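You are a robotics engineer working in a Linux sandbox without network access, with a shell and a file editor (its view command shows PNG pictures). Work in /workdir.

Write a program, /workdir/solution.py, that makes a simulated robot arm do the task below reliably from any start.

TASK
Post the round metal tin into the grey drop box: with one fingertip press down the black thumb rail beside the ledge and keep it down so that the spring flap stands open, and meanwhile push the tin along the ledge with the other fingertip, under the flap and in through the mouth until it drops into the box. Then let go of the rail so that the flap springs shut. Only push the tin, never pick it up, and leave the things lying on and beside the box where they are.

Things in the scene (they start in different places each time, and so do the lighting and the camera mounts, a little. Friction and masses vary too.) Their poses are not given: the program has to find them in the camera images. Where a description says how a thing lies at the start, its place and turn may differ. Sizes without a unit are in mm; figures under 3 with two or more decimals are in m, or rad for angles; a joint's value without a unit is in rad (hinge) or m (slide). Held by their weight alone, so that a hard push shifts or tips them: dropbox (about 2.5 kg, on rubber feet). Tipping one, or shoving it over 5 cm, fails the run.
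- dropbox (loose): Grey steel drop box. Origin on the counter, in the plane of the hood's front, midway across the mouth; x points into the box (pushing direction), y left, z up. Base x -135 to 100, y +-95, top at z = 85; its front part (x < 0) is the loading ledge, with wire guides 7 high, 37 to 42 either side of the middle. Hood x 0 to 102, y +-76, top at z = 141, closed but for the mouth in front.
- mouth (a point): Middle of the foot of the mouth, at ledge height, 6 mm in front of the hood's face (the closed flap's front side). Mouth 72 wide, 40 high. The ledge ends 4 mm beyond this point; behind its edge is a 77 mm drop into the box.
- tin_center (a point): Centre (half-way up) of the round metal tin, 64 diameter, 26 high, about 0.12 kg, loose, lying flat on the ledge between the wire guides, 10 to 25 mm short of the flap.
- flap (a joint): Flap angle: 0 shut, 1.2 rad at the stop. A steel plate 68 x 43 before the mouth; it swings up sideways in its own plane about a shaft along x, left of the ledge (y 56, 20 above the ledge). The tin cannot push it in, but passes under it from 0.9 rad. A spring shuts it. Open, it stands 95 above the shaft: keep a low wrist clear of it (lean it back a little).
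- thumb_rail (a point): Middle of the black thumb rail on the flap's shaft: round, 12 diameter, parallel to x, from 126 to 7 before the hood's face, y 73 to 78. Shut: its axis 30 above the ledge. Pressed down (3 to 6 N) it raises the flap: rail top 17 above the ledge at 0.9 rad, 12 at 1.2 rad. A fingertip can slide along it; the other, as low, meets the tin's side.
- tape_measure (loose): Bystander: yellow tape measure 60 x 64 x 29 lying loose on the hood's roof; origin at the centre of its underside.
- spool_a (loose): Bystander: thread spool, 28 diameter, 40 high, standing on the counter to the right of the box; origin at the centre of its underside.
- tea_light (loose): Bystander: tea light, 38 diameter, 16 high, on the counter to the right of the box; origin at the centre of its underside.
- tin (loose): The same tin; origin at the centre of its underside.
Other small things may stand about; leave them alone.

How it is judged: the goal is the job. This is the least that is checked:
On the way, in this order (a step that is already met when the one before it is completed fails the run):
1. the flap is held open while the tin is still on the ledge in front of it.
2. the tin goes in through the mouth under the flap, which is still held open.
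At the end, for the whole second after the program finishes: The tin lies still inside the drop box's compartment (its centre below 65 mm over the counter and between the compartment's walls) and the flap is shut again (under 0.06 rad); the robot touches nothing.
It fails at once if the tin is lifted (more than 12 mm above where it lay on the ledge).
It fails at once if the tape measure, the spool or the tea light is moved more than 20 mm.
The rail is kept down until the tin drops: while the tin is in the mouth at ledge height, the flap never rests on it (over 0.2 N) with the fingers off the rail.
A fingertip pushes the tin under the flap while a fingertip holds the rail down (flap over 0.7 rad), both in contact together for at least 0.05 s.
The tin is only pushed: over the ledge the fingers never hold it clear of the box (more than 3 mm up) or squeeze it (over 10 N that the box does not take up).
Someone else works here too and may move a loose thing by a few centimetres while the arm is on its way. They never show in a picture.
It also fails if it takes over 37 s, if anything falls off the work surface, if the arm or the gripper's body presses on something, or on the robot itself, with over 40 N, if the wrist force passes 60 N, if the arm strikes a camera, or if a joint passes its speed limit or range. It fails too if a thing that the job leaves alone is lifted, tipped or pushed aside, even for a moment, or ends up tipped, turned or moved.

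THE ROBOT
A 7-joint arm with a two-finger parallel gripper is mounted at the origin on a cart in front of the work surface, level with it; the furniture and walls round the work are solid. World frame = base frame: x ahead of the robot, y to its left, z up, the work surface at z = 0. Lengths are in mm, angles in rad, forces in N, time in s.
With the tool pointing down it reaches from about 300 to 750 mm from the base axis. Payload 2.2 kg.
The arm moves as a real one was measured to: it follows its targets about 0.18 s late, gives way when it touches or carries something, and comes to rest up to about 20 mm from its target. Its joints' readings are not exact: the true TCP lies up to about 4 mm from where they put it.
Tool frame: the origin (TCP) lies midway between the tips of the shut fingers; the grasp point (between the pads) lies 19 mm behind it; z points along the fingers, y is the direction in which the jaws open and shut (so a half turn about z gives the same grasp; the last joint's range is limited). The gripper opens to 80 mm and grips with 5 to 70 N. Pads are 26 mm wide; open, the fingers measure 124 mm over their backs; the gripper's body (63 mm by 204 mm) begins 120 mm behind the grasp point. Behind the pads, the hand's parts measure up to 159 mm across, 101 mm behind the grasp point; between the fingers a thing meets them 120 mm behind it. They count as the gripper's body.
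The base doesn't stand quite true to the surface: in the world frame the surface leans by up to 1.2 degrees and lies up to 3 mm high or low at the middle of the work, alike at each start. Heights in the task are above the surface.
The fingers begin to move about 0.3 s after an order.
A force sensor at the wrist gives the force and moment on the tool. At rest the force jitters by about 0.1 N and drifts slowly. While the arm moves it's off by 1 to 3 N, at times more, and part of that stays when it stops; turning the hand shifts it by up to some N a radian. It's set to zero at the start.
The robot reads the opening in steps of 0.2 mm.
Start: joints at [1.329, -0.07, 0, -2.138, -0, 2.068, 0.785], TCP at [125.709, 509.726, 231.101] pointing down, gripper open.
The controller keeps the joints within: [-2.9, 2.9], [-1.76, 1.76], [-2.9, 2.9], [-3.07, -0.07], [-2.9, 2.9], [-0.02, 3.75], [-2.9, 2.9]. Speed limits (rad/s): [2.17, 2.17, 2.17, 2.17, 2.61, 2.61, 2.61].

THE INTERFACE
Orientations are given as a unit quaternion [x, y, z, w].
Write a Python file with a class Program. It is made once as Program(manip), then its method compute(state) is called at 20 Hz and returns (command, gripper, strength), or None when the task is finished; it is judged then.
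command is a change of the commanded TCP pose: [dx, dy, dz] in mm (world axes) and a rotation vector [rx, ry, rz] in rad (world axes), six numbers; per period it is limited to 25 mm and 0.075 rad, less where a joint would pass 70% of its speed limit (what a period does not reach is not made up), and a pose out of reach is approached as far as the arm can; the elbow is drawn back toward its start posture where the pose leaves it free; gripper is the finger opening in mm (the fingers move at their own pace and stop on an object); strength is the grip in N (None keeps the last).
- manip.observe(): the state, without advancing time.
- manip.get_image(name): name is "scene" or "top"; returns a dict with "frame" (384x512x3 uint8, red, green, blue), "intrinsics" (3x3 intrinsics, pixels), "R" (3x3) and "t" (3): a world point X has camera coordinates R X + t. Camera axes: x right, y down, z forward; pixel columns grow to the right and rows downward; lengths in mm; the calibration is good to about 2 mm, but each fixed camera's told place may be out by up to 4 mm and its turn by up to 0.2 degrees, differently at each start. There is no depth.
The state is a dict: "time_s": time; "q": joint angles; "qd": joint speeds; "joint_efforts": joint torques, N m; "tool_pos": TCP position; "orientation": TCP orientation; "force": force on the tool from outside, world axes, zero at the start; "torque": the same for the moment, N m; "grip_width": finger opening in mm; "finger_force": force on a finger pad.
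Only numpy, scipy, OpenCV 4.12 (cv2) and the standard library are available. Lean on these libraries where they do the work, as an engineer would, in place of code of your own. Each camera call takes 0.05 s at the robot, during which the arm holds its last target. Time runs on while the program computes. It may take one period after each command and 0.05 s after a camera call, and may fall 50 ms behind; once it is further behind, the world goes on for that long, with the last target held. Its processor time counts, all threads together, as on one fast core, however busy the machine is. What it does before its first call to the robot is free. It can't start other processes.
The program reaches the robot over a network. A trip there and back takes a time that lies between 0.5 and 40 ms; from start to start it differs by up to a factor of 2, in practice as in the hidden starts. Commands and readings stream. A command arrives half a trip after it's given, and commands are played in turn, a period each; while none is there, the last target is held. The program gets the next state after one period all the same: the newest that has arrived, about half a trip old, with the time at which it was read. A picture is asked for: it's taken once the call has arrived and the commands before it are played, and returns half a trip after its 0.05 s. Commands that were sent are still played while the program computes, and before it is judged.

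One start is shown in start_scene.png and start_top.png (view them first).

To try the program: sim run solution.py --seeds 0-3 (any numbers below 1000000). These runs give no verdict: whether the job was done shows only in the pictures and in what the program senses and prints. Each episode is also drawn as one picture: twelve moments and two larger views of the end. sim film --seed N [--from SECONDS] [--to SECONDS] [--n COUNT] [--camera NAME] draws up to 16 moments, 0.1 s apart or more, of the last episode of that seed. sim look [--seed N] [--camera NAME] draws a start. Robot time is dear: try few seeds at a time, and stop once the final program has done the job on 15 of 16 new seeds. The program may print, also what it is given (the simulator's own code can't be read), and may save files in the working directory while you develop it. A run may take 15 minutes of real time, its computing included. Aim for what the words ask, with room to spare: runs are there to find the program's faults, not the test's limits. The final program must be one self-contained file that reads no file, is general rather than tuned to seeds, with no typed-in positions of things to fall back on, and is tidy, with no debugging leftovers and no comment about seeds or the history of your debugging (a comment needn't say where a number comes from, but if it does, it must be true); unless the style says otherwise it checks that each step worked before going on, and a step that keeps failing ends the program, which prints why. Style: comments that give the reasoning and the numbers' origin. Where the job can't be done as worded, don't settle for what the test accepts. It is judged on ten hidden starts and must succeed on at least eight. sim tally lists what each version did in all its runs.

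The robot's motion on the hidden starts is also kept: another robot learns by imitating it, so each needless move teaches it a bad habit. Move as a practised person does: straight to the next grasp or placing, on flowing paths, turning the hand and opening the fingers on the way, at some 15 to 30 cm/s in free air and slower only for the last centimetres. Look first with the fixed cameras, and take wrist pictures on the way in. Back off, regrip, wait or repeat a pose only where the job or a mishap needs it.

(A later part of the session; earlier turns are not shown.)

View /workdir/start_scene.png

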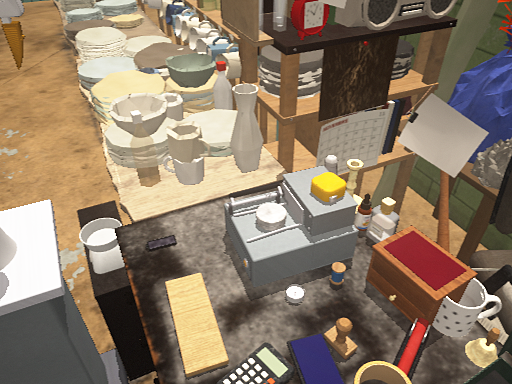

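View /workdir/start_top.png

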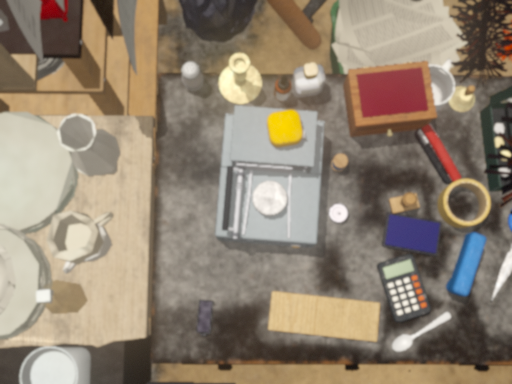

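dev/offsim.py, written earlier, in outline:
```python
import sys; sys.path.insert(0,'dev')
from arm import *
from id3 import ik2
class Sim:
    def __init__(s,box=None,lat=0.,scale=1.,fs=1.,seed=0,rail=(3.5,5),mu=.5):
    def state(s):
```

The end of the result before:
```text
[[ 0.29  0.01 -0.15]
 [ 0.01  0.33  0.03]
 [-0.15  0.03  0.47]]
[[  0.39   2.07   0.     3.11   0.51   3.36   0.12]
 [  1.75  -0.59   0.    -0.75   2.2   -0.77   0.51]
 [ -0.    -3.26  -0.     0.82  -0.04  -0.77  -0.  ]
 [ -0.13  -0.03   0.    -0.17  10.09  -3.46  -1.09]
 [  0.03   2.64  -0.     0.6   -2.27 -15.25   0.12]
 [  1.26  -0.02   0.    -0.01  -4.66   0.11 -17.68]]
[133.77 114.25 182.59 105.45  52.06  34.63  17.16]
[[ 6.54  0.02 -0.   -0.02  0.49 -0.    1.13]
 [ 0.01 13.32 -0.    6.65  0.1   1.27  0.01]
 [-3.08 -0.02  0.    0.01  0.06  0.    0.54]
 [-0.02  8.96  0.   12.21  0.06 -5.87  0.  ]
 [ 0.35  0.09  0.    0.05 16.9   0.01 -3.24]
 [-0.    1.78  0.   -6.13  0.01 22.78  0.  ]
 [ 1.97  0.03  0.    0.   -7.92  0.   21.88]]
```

```bash
cd /workdir; cat > dev/motion.py <<'E'


def jacobians(q):
    """Jacobians (m, rad) of the flange and of the TCP."""
    frame, axes, origins = np.eye(4), [], []
    for (a, d, twist), angle in zip(LINKS, q):
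        ct, st, c, s = np.cos(twist), np.sin(twist), np.cos(angle), np.sin(angle)
        frame = frame @ [[c, -s, 0, a], [s * ct, c * ct, -st, -d * st],
                         [s * st, c * st, ct, d * ct], [0, 0, 0, 1]]
        axes.append(frame[:3, 2])
        origins.append(frame[:3, 3])
    axes, origins = np.array(axes), np.array(origins)
    return [np.r_[np.cross(axes, origins[-1] + length * axes[-1] - origins).T, axes.T]
            for length in (FLANGE_LENGTH, TCP_LENGTH)]


def difference(a, b):
    return np.r_[a.pos - b.pos, (a.rot * b.rot.inv()).as_rotvec()]


def moved(pose, change):
    return Pose(pose.pos + change[:3], Rotation.from_rotvec(change[3:]) * pose.rot)


def ease(duration, ramp):
    """Progress from 0 to 1, period by period, at a steady speed between two smooth ramps."""
    count = int(np.ceil(duration / DT))
    times = (np.arange(count) + 0.5) * DT
    speed = np.sin(np.pi / 2 * np.minimum(np.minimum(times, count * DT - times) / ramp, 1)) ** 2
    return np.cumsum(speed) / speed.sum()


class Servo:
    def __init__(self, hand):
        self.goal = self.target = hand
        self.recent = deque([hand] * 6, maxlen=6)
        self.trim = np.zeros(6)
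        self.rubbing = np.zeros(7)

    def error(self, hand):
        """Where the hand should be by now (the goals of 3 to 6 periods ago) less where it is."""
        return np.mean([difference(goal, hand) for goal in list(self.recent)[:4]], axis=0)

    def command(self, goal, q, error, load):
        flange, tcp = jacobians(q)
        tcp_mm = TO_MM[:, None] * tcp
        travel = np.linalg.lstsq(tcp, difference(goal, self.goal) / TO_MM, rcond=None)[0]
        self.rubbing = np.clip(self.rubbing + travel / REVERSAL, -1, 1)
        stiffness = np.diag(JOINT_STIFFNESS) + flange.T @ (FLANGE_STIFFNESS[:, None] * flange)
        lead = tcp_mm @ np.linalg.solve(stiffness, JOINT_FRICTION * self.rubbing - tcp.T @ load)
        self.trim += TRIM_RATE * DT * error
        change = difference(moved(goal, lead + self.trim), self.target)
        change /= max(1, np.linalg.norm(change[:3]) / 22, np.linalg.norm(change[3:]) / 0.06)
        self.target = moved(self.target, change)
        self.goal = goal
        self.recent.append(goal)
        return change


def hand_over(box, rail_x, rail_y, z, yaw, lean):
    """The hand's pose with the middle of the left chisel edge at a place in the box frame."""
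    rot = box.rot * Rotation.from_euler("ZYX", [yaw, -lean, np.pi])
    return Pose(place(box, [rail_x, rail_y, z]) + rot.apply([0, OPENING / 2, 0]), rot)


def pushing_pose(box, push_x, z, yaw, lean=PUSH_LEAN):
    return hand_over(box, push_x - PAD_HALF_WIDTH * np.cos(yaw) - OPENING * np.sin(yaw),
                     TRACK_Y, z, yaw, lean)


class Program:
    def __init__(self, manip):
        self.manip = manip
        self.steps = self.run()

    def compute(self, state):
        self.state = state
        self.hand = hand_pose(state)
        try:
            return next(self.steps, None)
        except Failure as failure:
            print("Stopped:", failure)
            return None

    def in_box(self, point):
        return self.box.rot.inv().apply(place(self.hand, point) - self.box.pos)

    def rail_tip(self):
        return self.in_box([0, -OPENING / 2, 0])

    def push_tip(self):
        return self.in_box([PAD_HALF_WIDTH, OPENING / 2, 0])

    def step(self, goal, trim=1.0):
        error = trim * self.servo.error(self.hand)
        return self.servo.command(goal, self.state["q"], error, np.zeros(6)), OPENING, GRIP

    def touch_step(self, goal):
        self.force += 0.5 * (self.state["force"] - self.force_zero - self.force)
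        error = self.servo.error(self.hand)
        error[2] = max(error[2], FORCE_GAIN * (self.force[2] - HOLD_FORCE))
        load = np.r_[SIDE_SHARE * self.force[:2], np.clip(self.force[2], 0, HOLD_FORCE - 1)]
        arm = self.hand.rot.apply([0, -OPENING / 2000, 0])
        return (self.servo.command(goal, self.state["q"], error, np.r_[load, np.cross(arm, load)]),
                OPENING, GRIP)

    def swing_in(self):
        start = self.servo.goal
        end = pushing_pose(self.box, self.tin[0] - TIN_RADIUS - TIN_GAP, LOOK_Z, PRESS_YAW, LOOK_LEAN)
        ends = np.array([(np.hypot(*p[:2]), np.arctan2(p[1], p[0]), p[2]) for p in (start.pos, end.pos)])
        u = np.linspace(0, 1, 60)[:, None]
        radius, bearing, z = (ends[0] + u * (ends[1] - ends[0]) + 4 * u * (1 - u) * SWING_BOW).T
        path = np.c_[radius * np.cos(bearing), radius * np.sin(bearing), z]
        length = np.r_[0, np.cumsum(np.linalg.norm(np.diff(path, axis=0), axis=1))]
        curve = CubicSpline(length / length[-1], path)
        turning = difference(end, start)
        for share in ease(length[-1] / SWING_SPEED + 0.8, 0.8):
            yield self.step(Pose(curve(share), moved(start, share * turning).rot), trim=0.0)

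    def settle(self):
        for _ in range(20):
            speed = np.linalg.norm(jacobians(self.state["q"])[1][:3] @ self.state["qd"]) * 1000
            if speed < STILL_SPEED:
                return
            yield self.step(self.servo.goal, trim=0.0)

    def press(self):
        push_x = self.tin[0] - TIN_RADIUS - TIN_GAP
        start = self.servo.goal
        level = pushing_pose(self.box, push_x, LOOK_Z, PRESS_YAW)
        change = difference(level, start)
        up = self.box.rot.apply([0, 0, 1.0])
        shares = ease(1.0, 0.5)
        z, speed = LOOK_Z, 0.0
        forces = deque(maxlen=4)
        for i in range(100):
            miss = self.box.rot.inv().apply(place(level, [0, -OPENING / 2, 0]) - place(self.hand, [0, -OPENING / 2, 0]))
            lined_up = i >= len(shares) and abs(miss[0]) < 4 and abs(miss[1]) < 1.5
            if lined_up and z < RAIL_TOP_SHUT + 7:
                break
            speed = min(speed + 4, PRESS_SPEED, 4 * (z - RAIL_TOP_SHUT - 2))
            z -= speed * DT
            forces.append(self.state["force"])
            goal = moved(start, shares[min(i, len(shares) - 1)] * change)
            yield self.step(Pose(goal.pos + (z - LOOK_Z) * up, goal.rot))
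        self.force_zero = np.mean(forces, axis=0)
        self.force = np.zeros(3)
        self.tag = 'press'
        for i in range(70):
            speed = min(speed + 6, PRESS_SPEED)
            z = max(z - speed * DT, PRESS_Z)
            yield self.touch_step(pushing_pose(self.box, push_x, z, PRESS_YAW))
            if self.rail_tip()[2] < RAIL_TOP_PASS - 1.5:
                break
        self.tag = 'push'
        for share in ease((END_X - push_x) / PUSH_SPEED + 0.4, 0.4):
            z = max(z - speed * DT, PRESS_Z)
            yield self.touch_step(pushing_pose(self.box, push_x + share * (END_X - push_x), z,
                                               PRESS_YAW + share ** 2 * (END_YAW - PRESS_YAW)))
        self.tag = 'end'
        for i in range(10):
            yield self.touch_step(self.servo.goal)
E
cat > dev/consts.py <<'E'

from collections import deque
from scipy.interpolate import CubicSpline
LINKS = ((0, 0.333, 0), (0, 0, -np.pi / 2), (0, 0.316, np.pi / 2), (0.0825, 0, np.pi / 2),
         (-0.0825, 0.384, -np.pi / 2), (0, 0, np.pi / 2), (0.088, 0, np.pi / 2))
FLANGE_LENGTH, TCP_LENGTH = 0.107, 0.3123
TO_MM = np.array([1000.0] * 3 + [1.0] * 3)
JOINT_STIFFNESS = np.array([44.0, 25.0, 90.0, 14.0, 42.0, 19.0, 7.0])
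FLANGE_STIFFNESS = np.array([290.0] * 3 + [10.0] * 3)
JOINT_FRICTION = np.array([0.5, 0.7, 0.0, 0.55, 0.7, 0.5, 0.3])
REVERSAL = 0.004
TRIM_RATE = 2.0
OPENING=75.0
GRIP=70.0
TRACK_Y=72.5
PUSH_LEAN=0.0
LOOK_LEAN=0.4
LOOK_Z=LEDGE_Z+64
PRESS_YAW=-0.42
END_YAW=-0.23
END_X=-29.0
TIN_GAP=9.0
SWING_BOW=np.array([-60.0,0,65.0])
SWING_SPEED=280.0
STILL_SPEED=20.0
PRESS_SPEED=30.0
PUSH_SPEED=50.0
PRESS_Z=RAIL_TOP_STOP-3
HOLD_FORCE=8.0
FORCE_GAIN=1.5
SIDE_SHARE=0.7
E
cat > dev/harness.py <<'E'
import sys; sys.path.insert(0,'dev')
from offsim import *
from scipy.spatial import ConvexHull
class Sim2(Sim):
    th=0.;om=0.;ft=np.zeros(3)
    def step(s,c):
        s.p=s.p+np.array(c[:3])/1000;s.R=Rot.from_rotvec(c[3:]).as_matrix()@s.R
        s.qt=s.qt[1:]+[ik2(s.qt[-1],s.p,s.R)];x=s.x
        p,R,J,M,g,Jf=kin(s.q,True);M=M+x[26]*np.eye(7);q0=s.q.copy()
        K=np.diag(s.Kq)+Jf.T@(np.repeat(x[21:23],3)[:,None]*Jf);D=np.diag(s.Dq)+Jf.T@(np.repeat(x[23:25],3)[:,None]*Jf)
        B=s.box.rot.as_matrix();C=[R@np.array([a,-s.w/2-t,-b])/1000 for a,t,b in((13,0,20),(13,0,0),(-13,0,0),(-13,1,0),(-13,12,20))]
        C=np.array(C);Jc=np.array([B.T@(J[:3]+np.cross(J[3:].T,r).T) for r in C])*1000;P0=((p+C)*1000-s.box.pos)@B-[0,0,85]
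        near=P0[1:3,2].min()<45 and abs(P0[1,1]-75)<30
        n=50 if near else 10;h=.05/n;Fs=0
        for j in range(n):
            u=4+(j+.5)/n-1-s.delay/.05;i=int(np.floor(u));tq=s.qt[i]+(u-i)*(s.qt[i+1]-s.qt[i])
            tau=np.zeros(7);F=np.zeros(3);tr=0
            if near:
                P=P0+Jc@(s.q-q0);ph=.472-s.th;c=np.array([56+22*np.cos(ph),20+22*np.sin(ph)])
                a=P[:-1,1:];d=P[1:,1:]-a;t=np.clip(((c-a)*d).sum(1)/((d*d).sum(1)+1e-9),0,1);cp=a+t[:,None]*d;dist=np.hypot(*(cp-c).T);k=dist.argmin()
                if dist[k]<6:
                    nr=np.r_[0,(cp[k]-c)/dist[k]];Jk=Jc[k]*(1-t[k])+Jc[k+1]*t[k];r=cp[k]-[56,20];jr=np.array([0,r[1],-r[0]])
                    v=Jk@s.v-jr*s.om;N=max(0,(6-dist[k])*20-.05*v@nr)
                    ft=s.ft-h*15*v;ft=ft-nr*(ft@nr);m=np.linalg.norm(ft)
                    if m>s.mu*N: ft*=s.mu*N/m
                    s.ft=ft;F=N*nr+ft;tau=Jk.T@F/1000;tr=-F@jr/1000
                else: s.ft=np.zeros(3)
                lz=P[1:3,2].argmin()+1
                if P[lz,2]<0: tau=tau+Jc[lz,2]*-P[lz,2]*20/1000;F=F+[0,0,-P[lz,2]*20]
            if near or s.th>0:
                spring=np.interp(s.th,[0,1.2],[s.rail[0]*.0196,s.rail[1]*.0164])+max(0,s.th-1.2)*10+min(0,s.th)*10
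                s.om=(s.om*3e-4+h*(tr-spring))/(3e-4+h*(.004+(.03 if s.th<0 or s.th>1.2 else 0))) if near else 0;s.th=s.th+h*s.om if near else 0
            rhs=M@s.v+h*(K@(tq-s.q)+s.b+tau);vv=s.v
            for it in range(2 if near else 4): vv=np.linalg.solve(M+h*D+h*np.diag(s.f/np.sqrt(vv**2+.002**2)),rhs)
            s.v=vv;s.q=s.q+h*vv;Fs=.8*Fs+.2*F
        s.F=B@Fs;s.t+=.05
def load_prog(**kw):
    g={};exec(''.join(open('dev/'+f).read() for f in('core.py','consts.py','motion.py')),g);g.update(kw);return g
def episode(g,seed,verbose=False,ey=0.,**kw):
    rng=np.random.default_rng(seed);Pose=g['Pose']
    box=Pose(np.array([rng.uniform(600,650),rng.uniform(-320,-160),-5]),Rot.from_euler('z',rng.uniform(-.5,-.05)))
    sim=Sim2(box,seed=seed,**dict(dict(lat=rng.uniform(-.01,.01),scale=rng.uniform(.85,1.15),fs=rng.uniform(.75,1.25),rail=np.array([.75,1])*rng.uniform(4,6),mu=rng.uniform(.35,.8)),**kw))
    class P(g['Program']):
        def run(s):
            s.servo=g['Servo'](s.hand);s.box=Pose(box.pos+rng.normal(0,2.5,3),box.rot);s.tin=np.array([rng.uniform(-63,-48),0]);s.tag='swing'
            yield from s.swing_in();s.tag='settle'
            yield from s.settle()
            for i in range(5): sim.step(np.zeros(6))
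            s.servo.recent.extend([s.servo.goal]*6);s.hand=g['hand_pose'](sim.state())
            s.box=Pose(box.pos+box.rot.apply([0,ey,0]),box.rot);s.tag='line'
            yield from s.press()
    p=P(None);L=[]
    while True:
        st=sim.state();c=p.compute(st)
        if c is None: break
        tip=p.rail_tip()-[0,0,85];e=box.rot.inv().apply(p.servo.error(p.hand).reshape(2,3))
        L.append((p.tag,sim.t,*tip,p.push_tip()[0],sim.th,*box.rot.inv().apply(sim.F)))
        if verbose and (p.tag!='swing' or len(L)%4==0) and len(L)%2==0: print('%.2f %6s'%(sim.t,p.tag),tip,'e',-e[0],np.degrees(-e[1]),'F',box.rot.inv().apply(sim.F),'th %.2f px %.1f'%(sim.th,p.push_tip()[0]),c[0][:3])
        sim.step(c[0])
    T=np.array([l[0] for l in L]);A=np.array([l[1:] for l in L]);pu=A[(T=='push')|(T=='end')];pr=A[T=='press'];cr=pu[pu[:,4]>-72]
    return dict(tline=(T=='line').sum()*.05,tset=(T=='settle').sum()*.05,tpress=len(pr)*.05,xpr=np.abs(pr[:,4]-(p.tin[0]-41)).max(),ypr=(pr[:,2].min(),pr[:,2].max()),ypu=(pu[:,2].min(),pu[:,2].max()),th=cr[:,5].min(),Fz=(cr[:,8].min(),pu[:,8].max()),Fx=pu[:,6].min(),xe=(pu[-6,4],pu[:,4].max()))
def fmt(r): return ' '.join('%s %s'%(k,np.round(v,2 if k=='th' else 1)) for k,v in r.items())
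np.set_printoptions(precision=1,suppress=True,linewidth=200,floatmode='fixed')
if __name__=='__main__':
    print(fmt(episode(load_prog(),0,True)))
E
time OMP_NUM_THREADS=1 python3 dev/harness.py
```

```text
0.15  swing [-849.3  457.3  152.2] e [-0.2 -0.1 -0.4] [-0.0 -0.0  0.0] F [0.0 0.0 0.0] th 0.00 px -779.6 [ 2.0 -2.4  0.6]
0.35  swing [-848.5  457.4  151.9] e [-3.7 -0.3 -1.5] [-0.2  0.1  0.6] F [0.0 0.0 0.0] th 0.00 px -778.7 [ 5.5 -2.8  1.1]
0.55  swing [-836.6  460.7  151.6] e [-11.1   1.5  -5.1] [-0.5  0.1  1.7] F [0.0 0.0 0.0] th 0.00 px -765.9 [ 9.8 -5.0  1.7]
0.75  swing [-803.8  467.0  154.4] e [-17.3   5.4  -8.2] [-0.8  0.1  2.8] F [0.0 0.0 0.0] th 0.00 px -731.2 [11.6 -6.9  1.6]
0.95  swing [-752.7  470.5  161.3] e [-18.2   8.3  -7.5] [-0.9  0.1  3.3] F [0.0 0.0 0.0] th 0.00 px -678.0 [10.9 -8.3  1.2]
1.15  swing [-695.9  467.8  168.3] e [-15.9   8.5  -5.2] [-1.0  0.2  3.4] F [0.0 0.0 0.0] th 0.00 px -620.1 [10.3 -9.1  0.7]
1.35  swing [-640.0  460.9  172.6] e [-14.8   8.6  -3.5] [-1.1  0.2  3.3] F [0.0 0.0 0.0] th 0.00 px -564.6 [ 9.6 -9.8  0.1]
1.55  swing [-584.9  450.6  173.7] e [-14.3   9.3  -2.9] [-1.1  0.2  3.3] F [0.0 0.0 0.0] th 0.00 px -511.3 [  8.8 -10.5  -0.4]
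1.75  swing [-530.3  436.3  172.6] e [-13.5  10.1  -2.4] [-1.1  0.3  3.3] F [0.0 0.0 0.0] th 0.00 px -459.9 [  8.0 -11.1  -1.0]
1.95  swing [-476.6  417.6  169.5] e [-12.7  10.6  -1.7] [-1.1  0.3  3.3] F [0.0 0.0 0.0] th 0.00 px -410.8 [  7.2 -11.6  -1.5]
2.15  swing [-424.5  395.2  164.5] e [-11.9  11.2  -0.9] [-1.1  0.4  3.3] F [0.0 0.0 0.0] th 0.00 px -364.4 [  6.3 -12.0  -2.0]
2.35  swing [-374.8  368.2  158.0] e [-11.8  10.9   0.3] [-1.0  0.4  3.3] F [0.0 0.0 0.0] th 0.00 px -321.7 [  5.4 -12.4  -2.5]
2.55  swing [-328.7  336.7  151.7] e [-13.2   9.9   3.3] [-0.7  0.4  3.3] F [0.0 0.0 0.0] th 0.00 px -283.5 [  5.6 -12.5  -3.9]
2.75  swing [-284.5  303.0  143.1] e [-13.9  10.1   5.6] [-0.5  0.4  3.4] F [0.0 0.0 0.0] th 0.00 px -248.0 [  3.5 -13.0  -3.3]
2.95  swing [-240.5  268.1  129.1] e [-12.2  12.2   4.0] [-0.7  0.5  3.3] F [0.0 0.0 0.0] th 0.00 px -213.5 [  2.5 -13.1  -3.6]
3.15  swing [-200.3  228.9  114.1] e [-11.4  13.3   2.5] [-0.7  0.6  3.3] F [0.0 0.0 0.0] th 0.00 px -183.4 [  1.6 -13.1  -3.9]
3.35  swing [-165.1  186.2   99.1] e [-12.3  13.5   2.1] [-0.6  0.7  3.3] F [0.0 0.0 0.0] th 0.00 px -158.4 [  0.6 -12.4  -3.9]
3.55  swing [-135.8  141.6   83.1] e [-14.5  12.4   0.6] [-0.4  0.8  3.2] F [0.0 0.0 0.0] th 0.00 px -139.2 [ 0.6 -8.7 -2.4]
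3.75  swing [-112.5  102.2   69.0] e [-13.4   7.5  -2.0] [-0.2  0.9  2.4] F [0.0 0.0 0.0] th 0.00 px -124.4 [ 0.6 -3.9 -0.8]
3.95  swing [-95.1  78.3  61.4] e [-6.9  1.5 -3.6] [-0.3  0.7  1.3] F [0.0 0.0 0.0] th 0.00 px -112.2 [-0.0 -0.3 -0.1]
4.05 settle [-89.8  72.7  59.8] e [-3.5 -1.0 -4.2] [-0.4  0.6  0.8] F [0.0 0.0 0.0] th 0.00 px -108.1 [-0.0 -0.0 -0.0]
4.40   line [-85.5  68.6  57.5] e [ 0.1 -0.3 -4.6] [-0.3  0.3  0.4] F [0.0 0.0 0.0] th 0.00 px -104.6 [0.0 0.1 0.2]
4.50   line [-85.3  69.1  57.5] e [ 0.3  0.1 -4.6] [-0.3  0.3  0.4] F [0.0 0.0 0.0] th 0.00 px -104.4 [-2.5 -0.3 -0.1]
4.60   line [-85.1  69.2  57.6] e [ 0.4  0.2 -4.1] [-0.3  0.2  0.4] F [0.0 0.0 0.0] th 0.00 px -104.3 [ 0.0  0.1 -0.5]
4.70   line [-85.2  69.6  57.6] e [ 0.2  0.6 -3.1] [-0.3 -0.4  0.1] F [0.0 0.0 0.0] th 0.00 px -104.6 [ 0.1  0.2 -0.9]
4.80   line [-86.9  69.7  56.7] e [-1.7  0.4 -2.3] [-0.4 -1.1 -0.1] F [0.0 0.0 0.0] th 0.00 px -106.6 [ 0.3  0.3 -1.0]
4.90   line [-89.4  69.0  55.7] e [-4.2 -0.9 -0.7] [-0.9 -1.7 -0.2] F [0.0 0.0 0.0] th 0.00 px -109.0 [ 0.6  0.4 -1.1]
5.00   line [-91.5  67.6  55.1] e [-6.2 -2.9  1.5] [-1.4 -2.2 -0.1] F [0.0 0.0 0.0] th 0.00 px -110.7 [ 0.8  0.6 -1.3]
5.10   line [-92.3  66.5  55.3] e [-6.9 -4.7  4.5] [-1.6 -2.5  0.1] F [0.0 0.0 0.0] th 0.00 px -111.1 [ 1.0  0.6 -1.6]
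5.20   line [-91.0  66.1  55.6] e [-5.6 -5.7  7.5] [-1.5 -2.3  0.2] F [0.0 0.0 0.0] th 0.00 px -109.6 [ 0.9  0.6 -1.9]
5.30   line [-87.8  66.6  54.3] e [-2.5 -5.6  8.9] [-1.1 -1.9  0.2] F [0.0 0.0 0.0] th 0.00 px -106.3 [ 0.5  0.6 -1.5]
5.40   line [-83.8  67.6  50.4] e [ 1.5 -4.8  7.4] [-0.6 -1.2  0.1] F [0.0 0.0 0.0] th 0.00 px -102.4 [ 0.8  0.3 -1.5]
5.50   line [-80.1  69.4  44.5] e [ 5.2 -3.1  3.1] [-0.2 -0.6 -0.0] F [0.0 0.0 0.0] th 0.00 px -98.8 [ 0.1  0.4 -0.8]
5.60   line [-78.6  71.7  38.0] e [ 6.6 -0.8 -2.2] [ 0.1 -0.2 -0.1] F [0.0 0.0 0.0] th -0.01 px -97.4 [-0.3  0.3 -0.1]
5.70   line [-78.7  73.8  34.7] e [ 6.5  1.3 -4.7] [ 0.2  0.1 -0.0] F [-0.7 -1.6  2.6] th 0.06 px -97.4 [-0.5  0.1  0.3]
5.80   line [-78.4  74.2  34.7] e [ 6.8  1.7 -4.3] [ 0.3  0.1 -0.0] F [-1.4 -1.4  2.8] th 0.06 px -97.2 [-0.6  0.1  0.3]
5.90   line [-78.3  74.2  34.9] e [ 6.9  1.7 -3.8] [ 0.4  0.1 -0.1] F [-1.2 -1.5  2.7] th 0.05 px -97.1 [-0.6  0.1  0.3]
6.00   line [-78.3  74.2  35.1] e [ 6.9  1.7 -3.5] [ 0.5  0.1 -0.1] F [-1.0 -1.6  2.6] th 0.04 px -97.1 [-0.6  0.2  0.3]
6.10   line [-78.1  74.2  35.6] e [ 7.1  1.8 -3.0] [ 0.6  0.1 -0.1] F [-0.7 -1.6  2.5] th 0.02 px -96.9 [-0.7  0.2  0.3]
6.20   line [-78.0  74.6  36.1] e [ 7.2  2.1 -2.4] [ 0.7  0.1 -0.1] F [ 0.0 -0.3  0.4] th -0.01 px -96.8 [-0.7  0.1  0.2]
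6.30   line [-78.4  76.2  36.0] e [ 6.9  3.7 -2.5] [0.8 0.1 0.1] F [ 0.1 -0.6  0.8] th -0.01 px -97.0 [-0.8  0.0  0.2]
6.40   line [-78.7  77.7  36.1] e [ 6.6  5.2 -2.4] [0.8 0.1 0.2] F [ 0.1 -0.5  0.7] th -0.01 px -97.2 [-0.8 -0.1  0.2]
6.50   line [-79.1  78.8  36.2] e [ 6.3  6.2 -2.4] [0.9 0.1 0.3] F [ 0.2 -0.3  0.5] th -0.01 px -97.4 [-0.8 -0.3  0.2]
6.60   line [-79.5  79.1  36.2] e [ 5.9  6.5 -2.3] [0.9 0.1 0.3] F [ 0.2 -0.1  0.4] th -0.01 px -97.8 [-0.8 -0.3  0.2]
6.70   line [-80.3  78.9  36.2] e [ 5.2  6.3 -2.3] [0.9 0.2 0.4] F [0.2 0.1 0.3] th -0.01 px -98.5 [-0.7 -0.3  0.2]
6.80   line [-81.6  78.2  36.2] e [ 4.0  5.6 -2.2] [0.8 0.2 0.5] F [0.1 0.1 0.2] th -0.01 px -99.6 [-0.6 -0.3  0.2]
6.90   line [-83.1  77.0  36.2] e [ 2.5  4.4 -2.1] [0.6 0.2 0.7] F [0.0 0.0 0.1] th -0.01 px -101.0 [-0.4 -0.3  0.2]
7.00   line [-84.6  75.7  36.2] e [ 1.1  3.0 -2.0] [0.5 0.3 0.8] F [0.0 0.0 0.0] th -0.01 px -102.4 [-0.2 -0.2  0.2]
7.10   line [-85.9  74.4  36.3] e [-0.1  1.7 -1.8] [0.4 0.3 0.8] F [0.0 0.0 0.0] th -0.01 px -103.5 [-0.1 -0.2  0.2]
7.20  press [-86.7  73.5  36.7] e [-0.9  0.7 -1.4] [0.3 0.3 0.9] F [0.0 0.0 0.0] th -0.01 px -104.3 [-0.5  0.3 -1.1]
7.30  press [-87.2  72.9  37.1] e [-1.4  0.1 -0.7] [0.2 0.3 0.9] F [0.0 0.0 0.0] th -0.01 px -104.7 [-0.9  0.4 -1.4]
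7.40  press [-88.0  72.5  36.9] e [-2.3 -0.2  0.4] [0.1 0.4 0.8] F [0.0 0.0 0.0] th -0.01 px -105.7 [-1.3  0.2 -1.7]
7.50  press [-89.0  72.3  35.9] e [-3.3 -0.3  1.7] [0.1 0.4 0.7] F [0.3 0.3 2.8] th -0.00 px -106.9 [-2.2  0.3 -5.9]
7.60  press [-89.0  72.3  35.9] e [-3.5 -0.3  4.7] [0.1 0.3 0.5] F [0.3 0.1 2.3] th -0.00 px -107.1 [-0.0  0.2 -2.0]
7.70  press [-89.1  72.8  35.2] e [-3.6  0.2  6.9] [0.1 0.1 0.4] F [0.1 0.5 4.4] th 0.03 px -107.3 [ 0.3 -0.8 -3.1]
7.80  press [-89.1  73.7  33.7] e [-3.7  1.1  8.4] [ 0.2 -0.1  0.3] F [0.4 1.6 5.1] th 0.10 px -107.4 [-1.3 -1.0 -4.0]
7.90  press [-89.1  74.9  31.6] e [-3.8  2.4  9.1] [ 0.2 -0.3  0.2] F [1.2 2.3 5.2] th 0.20 px -107.6 [-1.5 -0.5 -2.5]
8.00  press [-89.2  76.2  28.9] e [-3.9  3.6  9.3] [ 0.3 -0.5  0.1] F [1.7 3.2 5.3] th 0.33 px -107.8 [-0.8 -1.1 -2.1]
8.10  press [-89.9  76.4  24.7] e [-4.6  3.9  8.2] [ 0.2 -0.4  0.0] F [1.8 2.8 4.8] th 0.52 px -108.6 [ 0.5  0.1 -1.6]
8.20  press [-91.6  74.3  19.0] e [-6.4  1.8  5.6] [ 0.1 -0.0 -0.0] F [1.6 2.6 4.4] th 0.79 px -110.3 [ 0.9  0.1 -0.5]
8.30   push [-92.4  71.7  12.9] e [-7.3 -0.7  2.5] [-0.1  0.3 -0.2] F [1.7 2.4 4.5] th 1.10 px -111.4 [ 0.7 -0.4 -0.2]
8.40   push [-91.9  70.8  10.4] e [-6.9 -1.7  1.4] [-0.1  0.3 -0.3] F [-4.6  2.5 13.9] th 1.22 px -111.0 [ 9.9 -5.1  3.5]
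8.50   push [-92.2  70.9  10.7] e [-7.4 -1.6  1.8] [-0.1  0.3 -0.2] F [-1.1  2.3  9.9] th 1.21 px -111.2 [-0.4 -1.2  0.5]
8.60   push [-92.0  70.9  10.8] e [-8.4 -1.5  1.9] [-0.1  0.3 -0.2] F [-4.5  1.1  9.3] th 1.21 px -111.0 [ 4.9 -1.3  1.3]
8.70   push [-92.0  70.9  10.8] e [-11.3  -1.5   2.0] [-0.1  0.4 -0.2] F [-5.0  1.6  8.4] th 1.21 px -110.9 [ 4.5 -2.1  0.7]
8.80   push [-90.4  70.6  10.9] e [-14.0  -1.8   2.2] [-0.1  0.7 -0.4] F [-4.7  0.7  7.1] th 1.20 px -109.4 [ 3.5 -0.9 -0.0]
8.90   push [-83.6  69.6  11.0] e [-12.0  -2.7   2.2] [-0.2  0.5 -0.7] F [-4.6  0.4  6.8] th 1.20 px -102.6 [ 3.0 -1.8 -0.2]
9.00   push [-76.3  69.1  10.8] e [-9.6 -3.1  2.1] [-0.2  0.4 -1.1] F [-5.5  0.1  8.1] th 1.20 px -95.5 [ 5.0 -0.5  0.5]
9.10   push [-69.0  69.2  11.0] e [-6.9 -2.9  2.2] [-0.2  0.3 -1.5] F [-4.5 -0.2  6.6] th 1.20 px -88.1 [ 1.2 -0.5 -0.6]
9.20   push [-61.2  69.9  10.8] e [-3.7 -2.1  2.0] [-0.2  0.0 -1.8] F [-5.6 -0.7  8.4] th 1.20 px -80.2 [ 2.4 -0.3 -0.1]
9.30   push [-55.9  70.8  11.1] e [-2.6 -1.3  2.2] [-0.2  0.0 -1.9] F [-4.4 -0.6  6.6] th 1.20 px -74.1 [-0.3  0.2 -0.8]
9.40   push [-50.3  71.6  10.8] e [-1.0 -0.5  1.9] [-0.2 -0.1 -1.7] F [-6.2 -0.9  9.2] th 1.21 px -67.5 [ 3.8 -2.1  0.7]
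9.50   push [-47.7  71.9  11.0] e [-2.2 -0.2  2.2] [-0.2  0.1 -1.5] F [-4.3 -0.4  6.4] th 1.20 px -63.5 [-0.7 -0.3 -0.8]
9.60   push [-42.3  72.4  10.8] e [-0.5  0.2  1.9] [-0.2 -0.1 -1.3] F [-5.6 -0.5  8.3] th 1.20 px -56.7 [ 2.5 -1.9  0.2]
9.70   push [-39.7  72.6  10.9] e [-1.5  0.3  2.0] [-0.2  0.0 -1.0] F [-5.2 -0.3  7.7] th 1.20 px -52.5 [ 0.7 -1.9 -0.2]
9.80   push [-35.7  72.7  10.9] e [-1.0  0.3  2.1] [-0.3 -0.1 -0.9] F [-5.2 -0.1  7.6] th 1.20 px -46.8 [ 2.1 -1.5  0.0]
9.90   push [-32.9  72.6  10.9] e [-1.5  0.3  2.1] [-0.4 -0.0 -0.7] F [-5.5  0.3  8.2] th 1.21 px -42.3 [ 0.9 -1.9  0.1]
10.00   push [-29.4  72.4  10.9] e [-1.1 -0.0  2.2] [-0.5 -0.1 -0.6] F [-5.1  0.5  7.5] th 1.20 px -36.9 [ 0.1 -0.7 -0.2]
10.10   push [-26.6  72.1  10.9] e [-0.5 -0.3  2.3] [-0.6 -0.1 -0.3] F [-5.5  0.7  8.2] th 1.21 px -32.5 [0.9 0.0 0.2]
10.20    end [-24.2  71.8  10.9] e [ 0.8 -0.7  2.3] [-0.6 -0.1  0.0] F [-5.7  0.9  8.4] th 1.21 px -28.9 [0.4 0.2 0.1]
10.30    end [-22.7  71.6  10.8] e [ 2.1 -0.9  2.2] [-0.6 -0.1  0.3] F [-5.5  1.1  8.2] th 1.21 px -26.8 [-0.7 -0.5 -0.0]
10.40    end [-21.9  71.5  10.8] e [ 3.0 -1.1  2.2] [-0.6 -0.2  0.5] F [-5.6  1.1  8.3] th 1.21 px -25.7 [-1.2  0.1 -0.1]
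10.50    end [-21.5  71.4  10.9] e [ 3.3 -1.2  2.2] [-0.6 -0.2  0.5] F [-5.4  1.4  8.1] th 1.21 px -25.3 [-0.5  0.0 -0.0]
10.60    end [-21.5  71.4  10.9] e [ 3.4 -1.2  2.3] [-0.6 -0.2  0.5] F [-5.4  1.3  8.2] th 1.21 px -25.2 [-0.6  0.0  0.0]
tline 2.8 tset 0.1 tpress 1.2 xpr 7.0 ypr [72.3 76.7] ypu [69.0 72.7] th 1.2 Fz [ 6.2 13.9] Fx -6.2 xe [-25.7 -25.2]

real	0m2.774s
user	0m2.227s
sys	0m0.165s
```

```bash
cd /workdir; python3 - <<'E'
s=open('dev/motion.py').read()
s=s.replace("""        lead = tcp_mm @ np.linalg.solve(stiffness, JOINT_FRICTION * self.rubbing - tcp.T @ load)
""","""        damping = np.diag(JOINT_DAMPING) + flange.T @ (FLANGE_DAMPING[:, None] * flange)
        torque = (JOINT_FRICTION * self.rubbing + (damping - EVEN_LAG * stiffness) @ travel / DT
                  - tcp.T @ load)
        lead = tcp_mm @ np.linalg.solve(stiffness, torque)
""")
s=s.replace("def touch_step(self, goal):","def touch_step(self, goal, drag=0.0):")
s=s.replace("""        load = np.r_[SIDE_SHARE * self.force[:2], np.clip(self.force[2], 0, HOLD_FORCE - 1)]
""","""        felt = self.box.rot.inv().apply(self.force)
        depth = RAIL_TOP_SHUT - self.box.rot.inv().apply(goal.pos - self.box.pos)[2]
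        load = self.box.rot.apply([drag * min(0.5 * felt[0] - 1.5, 0), SIDE_SHARE * felt[1],
                                   np.clip(max(felt[2], min(depth, 3.0)), 0, HOLD_FORCE - 1)])
""")
a=s.index("        for share in ease((END_X")
s=s[:a]+'''        x, pace = push_x, 0.0
        for i in range(100):
            z = max(z - speed * DT, PRESS_Z)
            ahead = END_X - self.push_tip()[0]
            if ahead < BRAKE:
                break
            pace = min(pace + 8, PUSH_SPEED, 15 + 1.2 * ahead)
            x += pace * DT
            share = min((x - push_x) / (END_X - push_x), 1)
            yield self.touch_step(pushing_pose(self.box, x, z, PRESS_YAW + (share ** 2 * (3-2*share)) * (END_YAW - PRESS_YAW)), min(1,(i+1)/4))
        self.tag = 'end'
        for i in range(8):
            yield self.touch_step(pushing_pose(self.box, END_X, z, END_YAW))
'''
open('dev/motion.py','w').write(s)
open('dev/consts.py','a').write('''JOINT_DAMPING=np.array([6.0,5.5,12.0,3.2,4.7,1.8,0.6])
FLANGE_DAMPING=np.array([30.0]*3+[1.6]*3)
EVEN_LAG=0.13
BRAKE=3.0
''')
E
sed -i 's/deque(\[hand\] \* 6, maxlen=6)/deque([hand] * 7, maxlen=7)/' dev/motion.py; sed -i 's/goal\]\*6/goal]*7/' dev/harness.py; OMP_NUM_THREADS=1 python3 dev/harness.py
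```

```text
0.15  swing [-849.3  457.3  152.2] e [-0.1 -0.1 -0.4] [-0.0 -0.0  0.0] F [0.0 0.0 0.0] th 0.00 px -779.6 [ 1.7 -2.4  0.6]
0.35  swing [-848.6  457.3  151.9] e [-1.7 -0.3 -1.2] [-0.1  0.0  0.3] F [0.0 0.0 0.0] th 0.00 px -778.9 [ 5.0 -2.9  1.2]
0.55  swing [-837.9  459.9  151.4] e [-5.7  0.7 -4.1] [-0.4 -0.0  0.6] F [0.0 0.0 0.0] th 0.00 px -767.3 [ 9.4 -5.1  1.7]
0.75  swing [-806.6  464.5  154.5] e [-8.6  2.4 -6.3] [-0.6 -0.1  1.0] F [0.0 0.0 0.0] th 0.00 px -733.9 [11.4 -6.8  1.7]
0.95  swing [-756.6  466.9  161.8] e [-8.5  3.3 -5.4] [-0.6  0.0  1.2] F [0.0 0.0 0.0] th 0.00 px -681.8 [10.9 -8.1  1.3]
1.15  swing [-700.2  464.5  169.0] e [-6.7  2.8 -3.5] [-0.6  0.1  1.2] F [0.0 0.0 0.0] th 0.00 px -624.3 [10.3 -8.9  0.7]
1.35  swing [-644.5  458.5  173.2] e [-6.0  2.7 -2.5] [-0.6  0.2  1.2] F [0.0 0.0 0.0] th 0.00 px -569.1 [ 9.6 -9.7  0.2]
1.55  swing [-589.7  448.9  174.2] e [-6.0  3.1 -2.6] [-0.6  0.2  1.2] F [0.0 0.0 0.0] th 0.00 px -516.1 [  8.9 -10.4  -0.4]
1.75  swing [-535.2  435.2  173.2] e [-5.7  3.6 -2.5] [-0.6  0.2  1.2] F [0.0 0.0 0.0] th 0.00 px -464.8 [  8.1 -10.9  -1.0]
1.95  swing [-481.5  417.2  170.2] e [-5.3  3.9 -2.3] [-0.6  0.3  1.1] F [0.0 0.0 0.0] th 0.00 px -415.7 [  7.3 -11.5  -1.5]
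2.15  swing [-429.2  395.4  165.2] e [-5.0  4.2 -2.0] [-0.6  0.3  1.1] F [0.0 0.0 0.0] th 0.00 px -369.3 [  6.4 -11.9  -2.0]
2.35  swing [-379.5  368.8  159.0] e [-5.4  3.6 -1.0] [-0.5  0.3  1.2] F [0.0 0.0 0.0] th 0.00 px -326.5 [  5.5 -12.3  -2.5]
2.55  swing [-333.2  337.8  152.9] e [-7.2  2.4  1.7] [-0.2  0.3  1.2] F [0.0 0.0 0.0] th 0.00 px -288.1 [  5.5 -12.4  -3.7]
2.75  swing [-288.6  304.5  144.4] e [-8.3  2.3  3.7] [-0.0  0.3  1.2] F [0.0 0.0 0.0] th 0.00 px -252.3 [  3.7 -12.9  -3.3]
2.95  swing [-244.0  270.1  130.0] e [-6.8  4.4  1.4] [-0.2  0.4  1.2] F [0.0 0.0 0.0] th 0.00 px -217.3 [  2.7 -13.1  -3.6]
3.15  swing [-203.6  231.4  113.9] e [-6.5  5.3 -1.4] [-0.3  0.5  1.1] F [0.0 0.0 0.0] th 0.00 px -186.8 [  1.8 -13.2  -3.9]
3.35  swing [-168.1  189.0   98.4] e [-7.9  5.3 -2.6] [-0.2  0.6  1.2] F [0.0 0.0 0.0] th 0.00 px -161.6 [  0.8 -12.6  -3.9]
3.55  swing [-137.7  144.5   82.5] e [-10.5   5.0  -3.7] [-0.0  0.8  1.2] F [0.0 0.0 0.0] th 0.00 px -141.4 [ 0.4 -9.0 -2.5]
3.75  swing [-112.5  104.5   68.8] e [-10.0   2.9  -4.7] [-0.0  0.8  1.1] F [0.0 0.0 0.0] th 0.00 px -124.7 [ 0.4 -4.1 -0.8]
3.95  swing [-95.1  79.5  60.7] e [-5.6 -0.1 -5.2] [-0.3  0.7  0.8] F [0.0 0.0 0.0] th 0.00 px -112.3 [-0.1 -0.4 -0.0]
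4.05 settle [-89.9  73.3  59.1] e [-3.2 -1.5 -5.3] [-0.4  0.6  0.6] F [0.0 0.0 0.0] th 0.00 px -108.4 [-0.0 -0.0 -0.0]
4.40   line [-85.7  68.5  57.3] e [-0.2 -0.5 -4.8] [-0.3  0.4  0.4] F [0.0 0.0 0.0] th 0.00 px -104.9 [0.1 0.1 0.3]
4.50   line [-85.5  69.0  57.4] e [ 0.0  0.1 -4.8] [-0.3  0.3  0.4] F [0.0 0.0 0.0] th 0.00 px -104.7 [-2.1 -0.4 -0.3]
4.60   line [-85.4  69.3  57.5] e [ 0.2  0.3 -4.5] [-0.3  0.3  0.4] F [0.0 0.0 0.0] th 0.00 px -104.5 [ 0.7  0.0 -0.9]
4.70   line [-85.0  69.6  57.7] e [ 0.4  0.6 -3.7] [-0.1 -0.0  0.1] F [0.0 0.0 0.0] th 0.00 px -104.5 [ 0.7  0.1 -1.3]
4.80   line [-85.6  69.9  56.8] e [-0.5  0.9 -3.2] [-0.0 -0.3 -0.4] F [0.0 0.0 0.0] th 0.00 px -105.7 [ 0.8  0.1 -1.2]
4.90   line [-86.7  69.7  55.3] e [-1.9  0.3 -2.5] [-0.2 -0.7 -0.8] F [0.0 0.0 0.0] th 0.00 px -107.1 [ 0.7  0.2 -1.0]
5.00   line [-87.5  68.8  53.9] e [-2.6 -1.1 -1.2] [-0.7 -1.1 -0.8] F [0.0 0.0 0.0] th 0.00 px -107.7 [ 0.3  0.4 -0.9]
5.10   line [-87.3  67.7  53.1] e [-2.4 -3.0  1.0] [-1.2 -1.4 -0.7] F [0.0 0.0 0.0] th 0.00 px -107.1 [-0.3  0.9 -0.9]
5.20   line [-85.9  66.9  53.0] e [-0.8 -4.5  3.7] [-1.4 -1.7 -0.3] F [0.0 0.0 0.0] th 0.00 px -105.2 [-0.7  1.1 -1.0]
5.30   line [-83.8  66.8  52.1] e [ 1.5 -5.2  5.5] [-1.4 -1.8  0.0] F [0.0 0.0 0.0] th 0.00 px -102.5 [-0.6  1.1 -0.9]
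5.40   line [-81.9  67.3  49.6] e [ 3.5 -5.1  5.5] [-1.1 -1.6  0.3] F [0.0 0.0 0.0] th 0.00 px -100.3 [ 0.6  0.5 -1.3]
5.50   line [-80.8  68.6  45.6] e [ 4.7 -4.0  3.5] [-0.7 -1.4  0.4] F [0.0 0.0 0.0] th 0.00 px -98.9 [ 0.2  0.4 -0.8]
5.60   line [-81.3  70.7  41.1] e [ 4.2 -1.9  0.4] [-0.3 -1.1  0.4] F [0.0 0.0 0.0] th -0.01 px -99.4 [-0.0  0.3 -0.4]
5.70  press [-82.7  73.0  38.0] e [ 2.8  0.4 -1.8] [-0.1 -0.7  0.4] F [0.0 0.0 0.0] th -0.01 px -100.9 [ 0.3  0.3 -1.3]
5.80  press [-83.5  75.0  36.5] e [ 2.0  2.4 -2.7] [ 0.1 -0.6  0.5] F [0.0 0.0 0.0] th -0.01 px -101.6 [-2.4 -0.1 -3.9]
5.90  press [-83.9  76.3  36.1] e [ 1.7  3.7 -2.0] [ 0.2 -0.5  0.5] F [ 0.2 -0.5  0.8] th -0.01 px -101.9 [-1.5  0.6 -2.8]
6.00  press [-84.0  76.4  35.8] e [ 1.5  3.7 -0.1] [ 0.3 -0.5  0.5] F [0.6 0.7 3.5] th -0.00 px -102.1 [-0.5 -0.7 -1.4]
6.10  press [-84.0  76.4  35.7] e [1.5 3.8 2.6] [ 0.4 -0.4  0.4] F [0.7 1.1 4.8] th 0.00 px -102.1 [-1.5 -0.9 -3.3]
6.20  press [-84.0  76.5  35.5] e [1.5 3.9 5.3] [ 0.5 -0.4  0.4] F [1.3 1.5 5.2] th 0.01 px -102.2 [-1.0 -0.8 -2.6]
6.30  press [-84.0  77.0  34.6] e [1.5 4.4 7.4] [ 0.6 -0.4  0.4] F [1.4 2.9 6.1] th 0.05 px -102.2 [-1.1 -0.8 -3.0]
6.40  press [-84.0  78.2  32.6] e [1.5 5.6 8.4] [ 0.6 -0.4  0.5] F [1.4 4.0 6.5] th 0.15 px -102.1 [-1.5 -1.5 -3.0]
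6.50  press [-84.3  79.5  28.9] e [1.3 6.8 7.7] [ 0.6 -0.2  0.6] F [1.3 3.7 5.7] th 0.33 px -102.3 [-0.1 -0.2 -1.4]
6.60  press [-85.5  77.9  22.6] e [0.0 5.2 4.6] [0.5 0.2 0.5] F [1.1 3.0 4.9] th 0.62 px -103.6 [ 0.7  0.7 -1.0]
6.70   push [-86.6  74.3  15.1] e [-1.2  1.8  0.3] [0.4 0.6 0.2] F [1.0 2.7 4.5] th 0.98 px -105.1 [ 2.7 -1.4  1.3]
6.80   push [-86.3  72.1  10.0] e [-1.1 -0.4 -1.8] [ 0.4  0.8 -0.0] F [-4.8  5.2 19.3] th 1.23 px -105.1 [ 3.9 -5.3 -3.0]
6.90   push [-86.5  72.5  10.9] e [-1.6 -0.0  1.2] [0.4 0.7 0.0] F [-2.8  2.4  7.2] th 1.21 px -105.2 [-1.2  0.1  0.2]
7.00   push [-86.3  72.6  10.9] e [-3.0  0.1  1.8] [ 0.5  0.7 -0.0] F [-5.7  0.5  8.8] th 1.21 px -105.0 [ 5.6 -0.6  0.9]
7.10   push [-86.2  72.6  10.8] e [-6.1  0.1  1.7] [ 0.5  0.8 -0.2] F [-5.6  1.4  8.8] th 1.21 px -105.0 [ 2.8 -0.9  0.2]
7.20   push [-84.1  72.3  10.9] e [-8.2 -0.1  1.8] [ 0.5  0.8 -0.5] F [-4.9  0.5  7.4] th 1.20 px -102.8 [ 2.4 -0.6 -0.1]
7.30   push [-79.6  71.9  10.8] e [-8.1 -0.4  1.7] [ 0.5  0.6 -1.0] F [-5.7 -0.0  8.5] th 1.21 px -98.1 [ 2.9 -0.8  0.1]
7.40   push [-74.6  71.8  11.0] e [-7.3 -0.4  1.8] [ 0.4  0.5 -1.2] F [-5.1 -0.2  7.5] th 1.20 px -92.4 [ 1.4 -1.1 -0.3]
7.50   push [-69.1  72.0  10.9] e [-5.7 -0.2  1.8] [ 0.3  0.3 -1.2] F [-5.6 -0.5  8.3] th 1.20 px -85.8 [ 2.5 -1.1  0.0]
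7.60   push [-64.2  72.4  10.9] e [-4.4  0.1  1.8] [ 0.2  0.1 -1.1] F [-5.2 -0.5  7.7] th 1.20 px -79.5 [ 1.9 -0.6 -0.2]
7.70   push [-59.3  72.8  10.9] e [-3.0  0.5  1.8] [ 0.1  0.0 -1.0] F [-5.8 -0.5  8.5] th 1.20 px -73.0 [ 2.9 -1.8  0.2]
7.80   push [-55.3  73.0  10.9] e [-2.5  0.7  1.9] [ 0.0 -0.0 -0.8] F [-5.0 -0.3  7.4] th 1.20 px -67.4 [ 1.3 -1.3 -0.2]
7.90   push [-50.6  73.2  10.8] e [-1.3  0.8  1.8] [-0.1 -0.2 -0.7] F [-6.1 -0.2  8.9] th 1.21 px -61.1 [ 2.4 -1.5  0.1]
8.00   push [-47.3  73.2  10.9] e [-1.7  0.8  2.0] [-0.1 -0.1 -0.6] F [-4.8 -0.1  7.1] th 1.20 px -56.4 [ 1.0 -1.1 -0.3]
8.10   push [-43.3  73.1  10.7] e [-1.3  0.7  1.8] [-0.2 -0.1 -0.5] F [-6.5  0.2  9.6] th 1.21 px -51.0 [ 2.8 -1.3  0.5]
8.20   push [-40.3  73.0  11.0] e [-2.2  0.5  2.1] [-0.2  0.0 -0.4] F [-4.4  0.2  6.5] th 1.20 px -46.9 [ 0.2  0.2 -0.5]
8.30   push [-35.9  72.8  10.7] e [-1.5  0.4  1.8] [-0.2 -0.1 -0.3] F [-6.6  0.2  9.8] th 1.21 px -41.7 [ 2.4 -1.6  0.5]
8.40   push [-33.0  72.7  11.0] e [-1.8  0.3  2.1] [-0.2 -0.0 -0.2] F [-4.5  0.2  6.7] th 1.20 px -38.1 [-0.2 -0.8 -0.4]
8.50   push [-29.3  72.6  10.7] e [-1.2  0.2  1.8] [-0.1 -0.1 -0.2] F [-6.4  0.2  9.5] th 1.21 px -34.1 [ 1.7 -1.8  0.5]
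8.60    end [-26.8  72.5  10.9] e [-1.4  0.0  2.0] [-0.1 -0.0 -0.1] F [-4.8  0.2  7.1] th 1.20 px -31.4 [-20.0   9.2  -0.6]
8.70    end [-24.4  72.3  10.7] e [-1.3 -0.1  1.8] [-0.1 -0.0 -0.1] F [-6.4  0.5  9.5] th 1.21 px -28.9 [-0.1 -0.3  0.2]
8.80    end [-24.7  72.4  10.8] e [-1.4 -0.2  1.9] [-0.1  0.0  0.0] F [-1.7  0.4  8.8] th 1.21 px -29.1 [ 0.1 -0.1  0.2]
8.90    end [-24.7  72.3  10.9] e [-0.2 -0.2  1.9] [-0.0  0.0  0.0] F [-0.8  0.6  8.1] th 1.21 px -29.1 [-0.4 -0.9  0.0]
tline 1.2 tset 0.1 tpress 1.0 xpr 3.8 ypr [71.8 79.5] ypu [71.8 74.3] th 1.2 Fz [ 6.5 19.3] Fx -6.6 xe [-28.9 -28.9]
```

```bash
cd /workdir; python3 - <<'E'
s=open('dev/motion.py').read()
s=s.replace("shares = ease(1.0, 0.5)","shares = ease(LINE_T, LINE_R)")
s=s.replace("yield self.step(Pose(goal.pos + (z - LOOK_Z) * up, goal.rot))","yield self.step(Pose(goal.pos + (z - LOOK_Z) * up, goal.rot), LINE_TRIM if i < len(shares) else 1.0)")
s=s.replace("min(speed + 4, PRESS_SPEED, 4 * (z - RAIL_TOP_SHUT - 2))","min(speed + 4, LINE_V, 4 * (z - RAIL_TOP_SHUT - 3))")
s=s.replace("lined_up and z < RAIL_TOP_SHUT + 7","lined_up and z < RAIL_TOP_SHUT + 9")
s=s.replace("        error[2] = max(error[2], FORCE_GAIN","        error[2] *= ZTRIM\n        error[2] = max(error[2], FORCE_GAIN")
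s=s.replace("min(depth, 3.0)","min(depth, PRELOAD)")
open('dev/motion.py','w').write(s)
open('dev/consts.py','a').write('''LINE_T=1.3
LINE_R=0.5
LINE_TRIM=0.6
LINE_V=18.
ZTRIM=1.
PRELOAD=3.
LOOK_LEAN=0.36
LOOK_Z=LEDGE_Z+62
''')
E
cat > dev/sweep.py <<'E'
import sys; sys.path.insert(0,'dev')
from harness import *
from multiprocessing import Pool
def job(a):
    kw,seed,ey=a
    try: return episode(load_prog(**kw),seed,ey=ey)
    except Exception as e: return None
def sweep(kws,eys=(0,),n=4):
    with Pool(4) as P:
        for kw in kws:
          for ey in eys:
            R=P.map(job,[(kw,s,ey) for s in range(n)]);bad=sum(r is None or r['th']<.95 for r in R);R=[r for r in R if r and r['th']>=.95]
            if not R: print(kw,ey,'all bad');continue
            A={k:np.array([r[k] for r in R]) for k in R[0]}
            print(kw,ey,'bad',bad,fmt({k:(np.array([v[:,0].min(),v[:,1].max()]) if v.ndim>1 else v.min() if k in('th','Fx') else v.max()) for k,v in A.items()}),flush=True)
if __name__=='__main__':
    sweep([{},dict(LINE_TRIM=.2),dict(LINE_TRIM=1),dict(LINE_T=1.0),dict(ZTRIM=.4,PRELOAD=4),dict(SIDE_SHARE=0),dict(SIDE_SHARE=.35),dict(TRIM_RATE=2.8),dict(PRESS_SPEED=22)])
    sweep([{}],(-5,-4,-3,-2,2,3,4,5))
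E
time OMP_NUM_THREADS=1 python3 dev/sweep.py
```

```text
{} 0 bad 0 tline 1.7 tset 0.2 tpress 1.2 xpr 3.0 ypr [71.0 79.5] ypu [70.5 76.5] th 1.2 Fz [ 6.9 18.7] Fx -6.4 xe [-29.4 -28.6]
{'LINE_TRIM': 0.2} 0 bad 0 tline 1.8 tset 0.2 tpress 1.2 xpr 3.4 ypr [71.0 79.1] ypu [70.2 76.8] th 1.2 Fz [ 6.9 16.6] Fx -6.3 xe [-29.3 -28.4]
{'LINE_TRIM': 1} 0 bad 0 tline 1.6 tset 0.2 tpress 1.2 xpr 2.8 ypr [71.1 79.8] ypu [70.6 76.9] th 1.2 Fz [ 7.1 18.3] Fx -6.4 xe [-29.4 -28.6]
{'LINE_T': 1.0} 0 bad 0 tline 1.5 tset 0.2 tpress 1.2 xpr 3.6 ypr [71.1 79.6] ypu [71.0 74.8] th 1.2 Fz [ 6.3 17.5] Fx -6.7 xe [-29.2 -27.6]
{'ZTRIM': 0.4, 'PRELOAD': 4} 0 bad 0 tline 1.7 tset 0.2 tpress 1.2 xpr 2.9 ypr [71.0 79.4] ypu [70.6 74.7] th 1.2 Fz [ 4.2 12.0] Fx -6.4 xe [-29.2 -28.4]
{'SIDE_SHARE': 0} 0 bad 0 tline 1.7 tset 0.2 tpress 1.2 xpr 3.0 ypr [71.0 80.3] ypu [68.5 79.8] th 1.2 Fz [ 7.5 14.3] Fx -6.2 xe [-28.9 -28.2]
{'SIDE_SHARE': 0.35} 0 bad 0 tline 1.7 tset 0.2 tpress 1.2 xpr 3.0 ypr [71.0 79.8] ypu [69.3 78.8] th 1.2 Fz [ 7.3 16.6] Fx -6.3 xe [-28.9 -28.1]
{'TRIM_RATE': 2.8} 0 bad 0 tline 1.6 tset 0.2 tpress 1.2 xpr 2.9 ypr [71.0 79.2] ypu [69.5 75.5] th 1.2 Fz [ 7.0 18.7] Fx -6.5 xe [-29.3 -27.7]
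{'PRESS_SPEED': 22} 0 bad 0 tline 1.7 tset 0.2 tpress 1.4 xpr 3.0 ypr [71.0 78.9] ypu [69.7 75.4] th 1.2 Fz [ 6.7 10.3] Fx -6.4 xe [-29.3 -28.3]
{} -5 bad 3 tline 1.6 tset 0.1 tpress 1.2 xpr 3.0 ypr [71.2 77.6] ypu [71.2 75.9] th 1.2 Fz [ 7.5 14.7] Fx -3.5 xe [-28.7 -28.7]
{} -4 bad 0 tline 1.6 tset 0.2 tpress 1.2 xpr 3.0 ypr [71.2 79.0] ypu [71.0 76.2] th 1.2 Fz [ 7.1 18.0] Fx -6.3 xe [-28.9 -28.3]
{} -3 bad 0 tline 1.6 tset 0.2 tpress 1.2 xpr 3.0 ypr [71.0 79.5] ypu [70.9 76.3] th 1.2 Fz [ 7.0 18.6] Fx -6.3 xe [-29.2 -28.4]
{} -2 bad 0 tline 1.6 tset 0.2 tpress 1.2 xpr 3.0 ypr [71.0 79.5] ypu [70.7 76.4] th 1.2 Fz [ 7.0 18.7] Fx -6.4 xe [-29.1 -28.3]
{} 2 bad 0 tline 1.7 tset 0.2 tpress 1.2 xpr 2.9 ypr [71.1 79.6] ypu [70.2 76.6] th 1.2 Fz [ 6.7 18.6] Fx -6.5 xe [-29.1 -28.2]
{} 3 bad 1 tline 1.7 tset 0.2 tpress 1.2 xpr 2.7 ypr [71.1 79.6] ypu [69.9 79.4] th 1.1 Fz [-1.7 18.6] Fx -6.4 xe [-30.5 -27.7]
{} 4 bad 3 tline 1.5 tset 0.1 tpress 1.1 xpr 2.2 ypr [71.4 79.0] ypu [68.0 78.0] th 1.14 Fz [ 1.1 14.9] Fx -6.5 xe [-27.8 -27.8]
{} 5 bad 3 tline 1.5 tset 0.1 tpress 1.1 xpr 2.2 ypr [71.4 79.6] ypu [75.1 79.0] th 1.21 Fz [-4.1 12.2] Fx -12.0 xe [-28.9 -28.9]

real	0m22.047s
user	1m17.139s
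sys	0m0.417s
```

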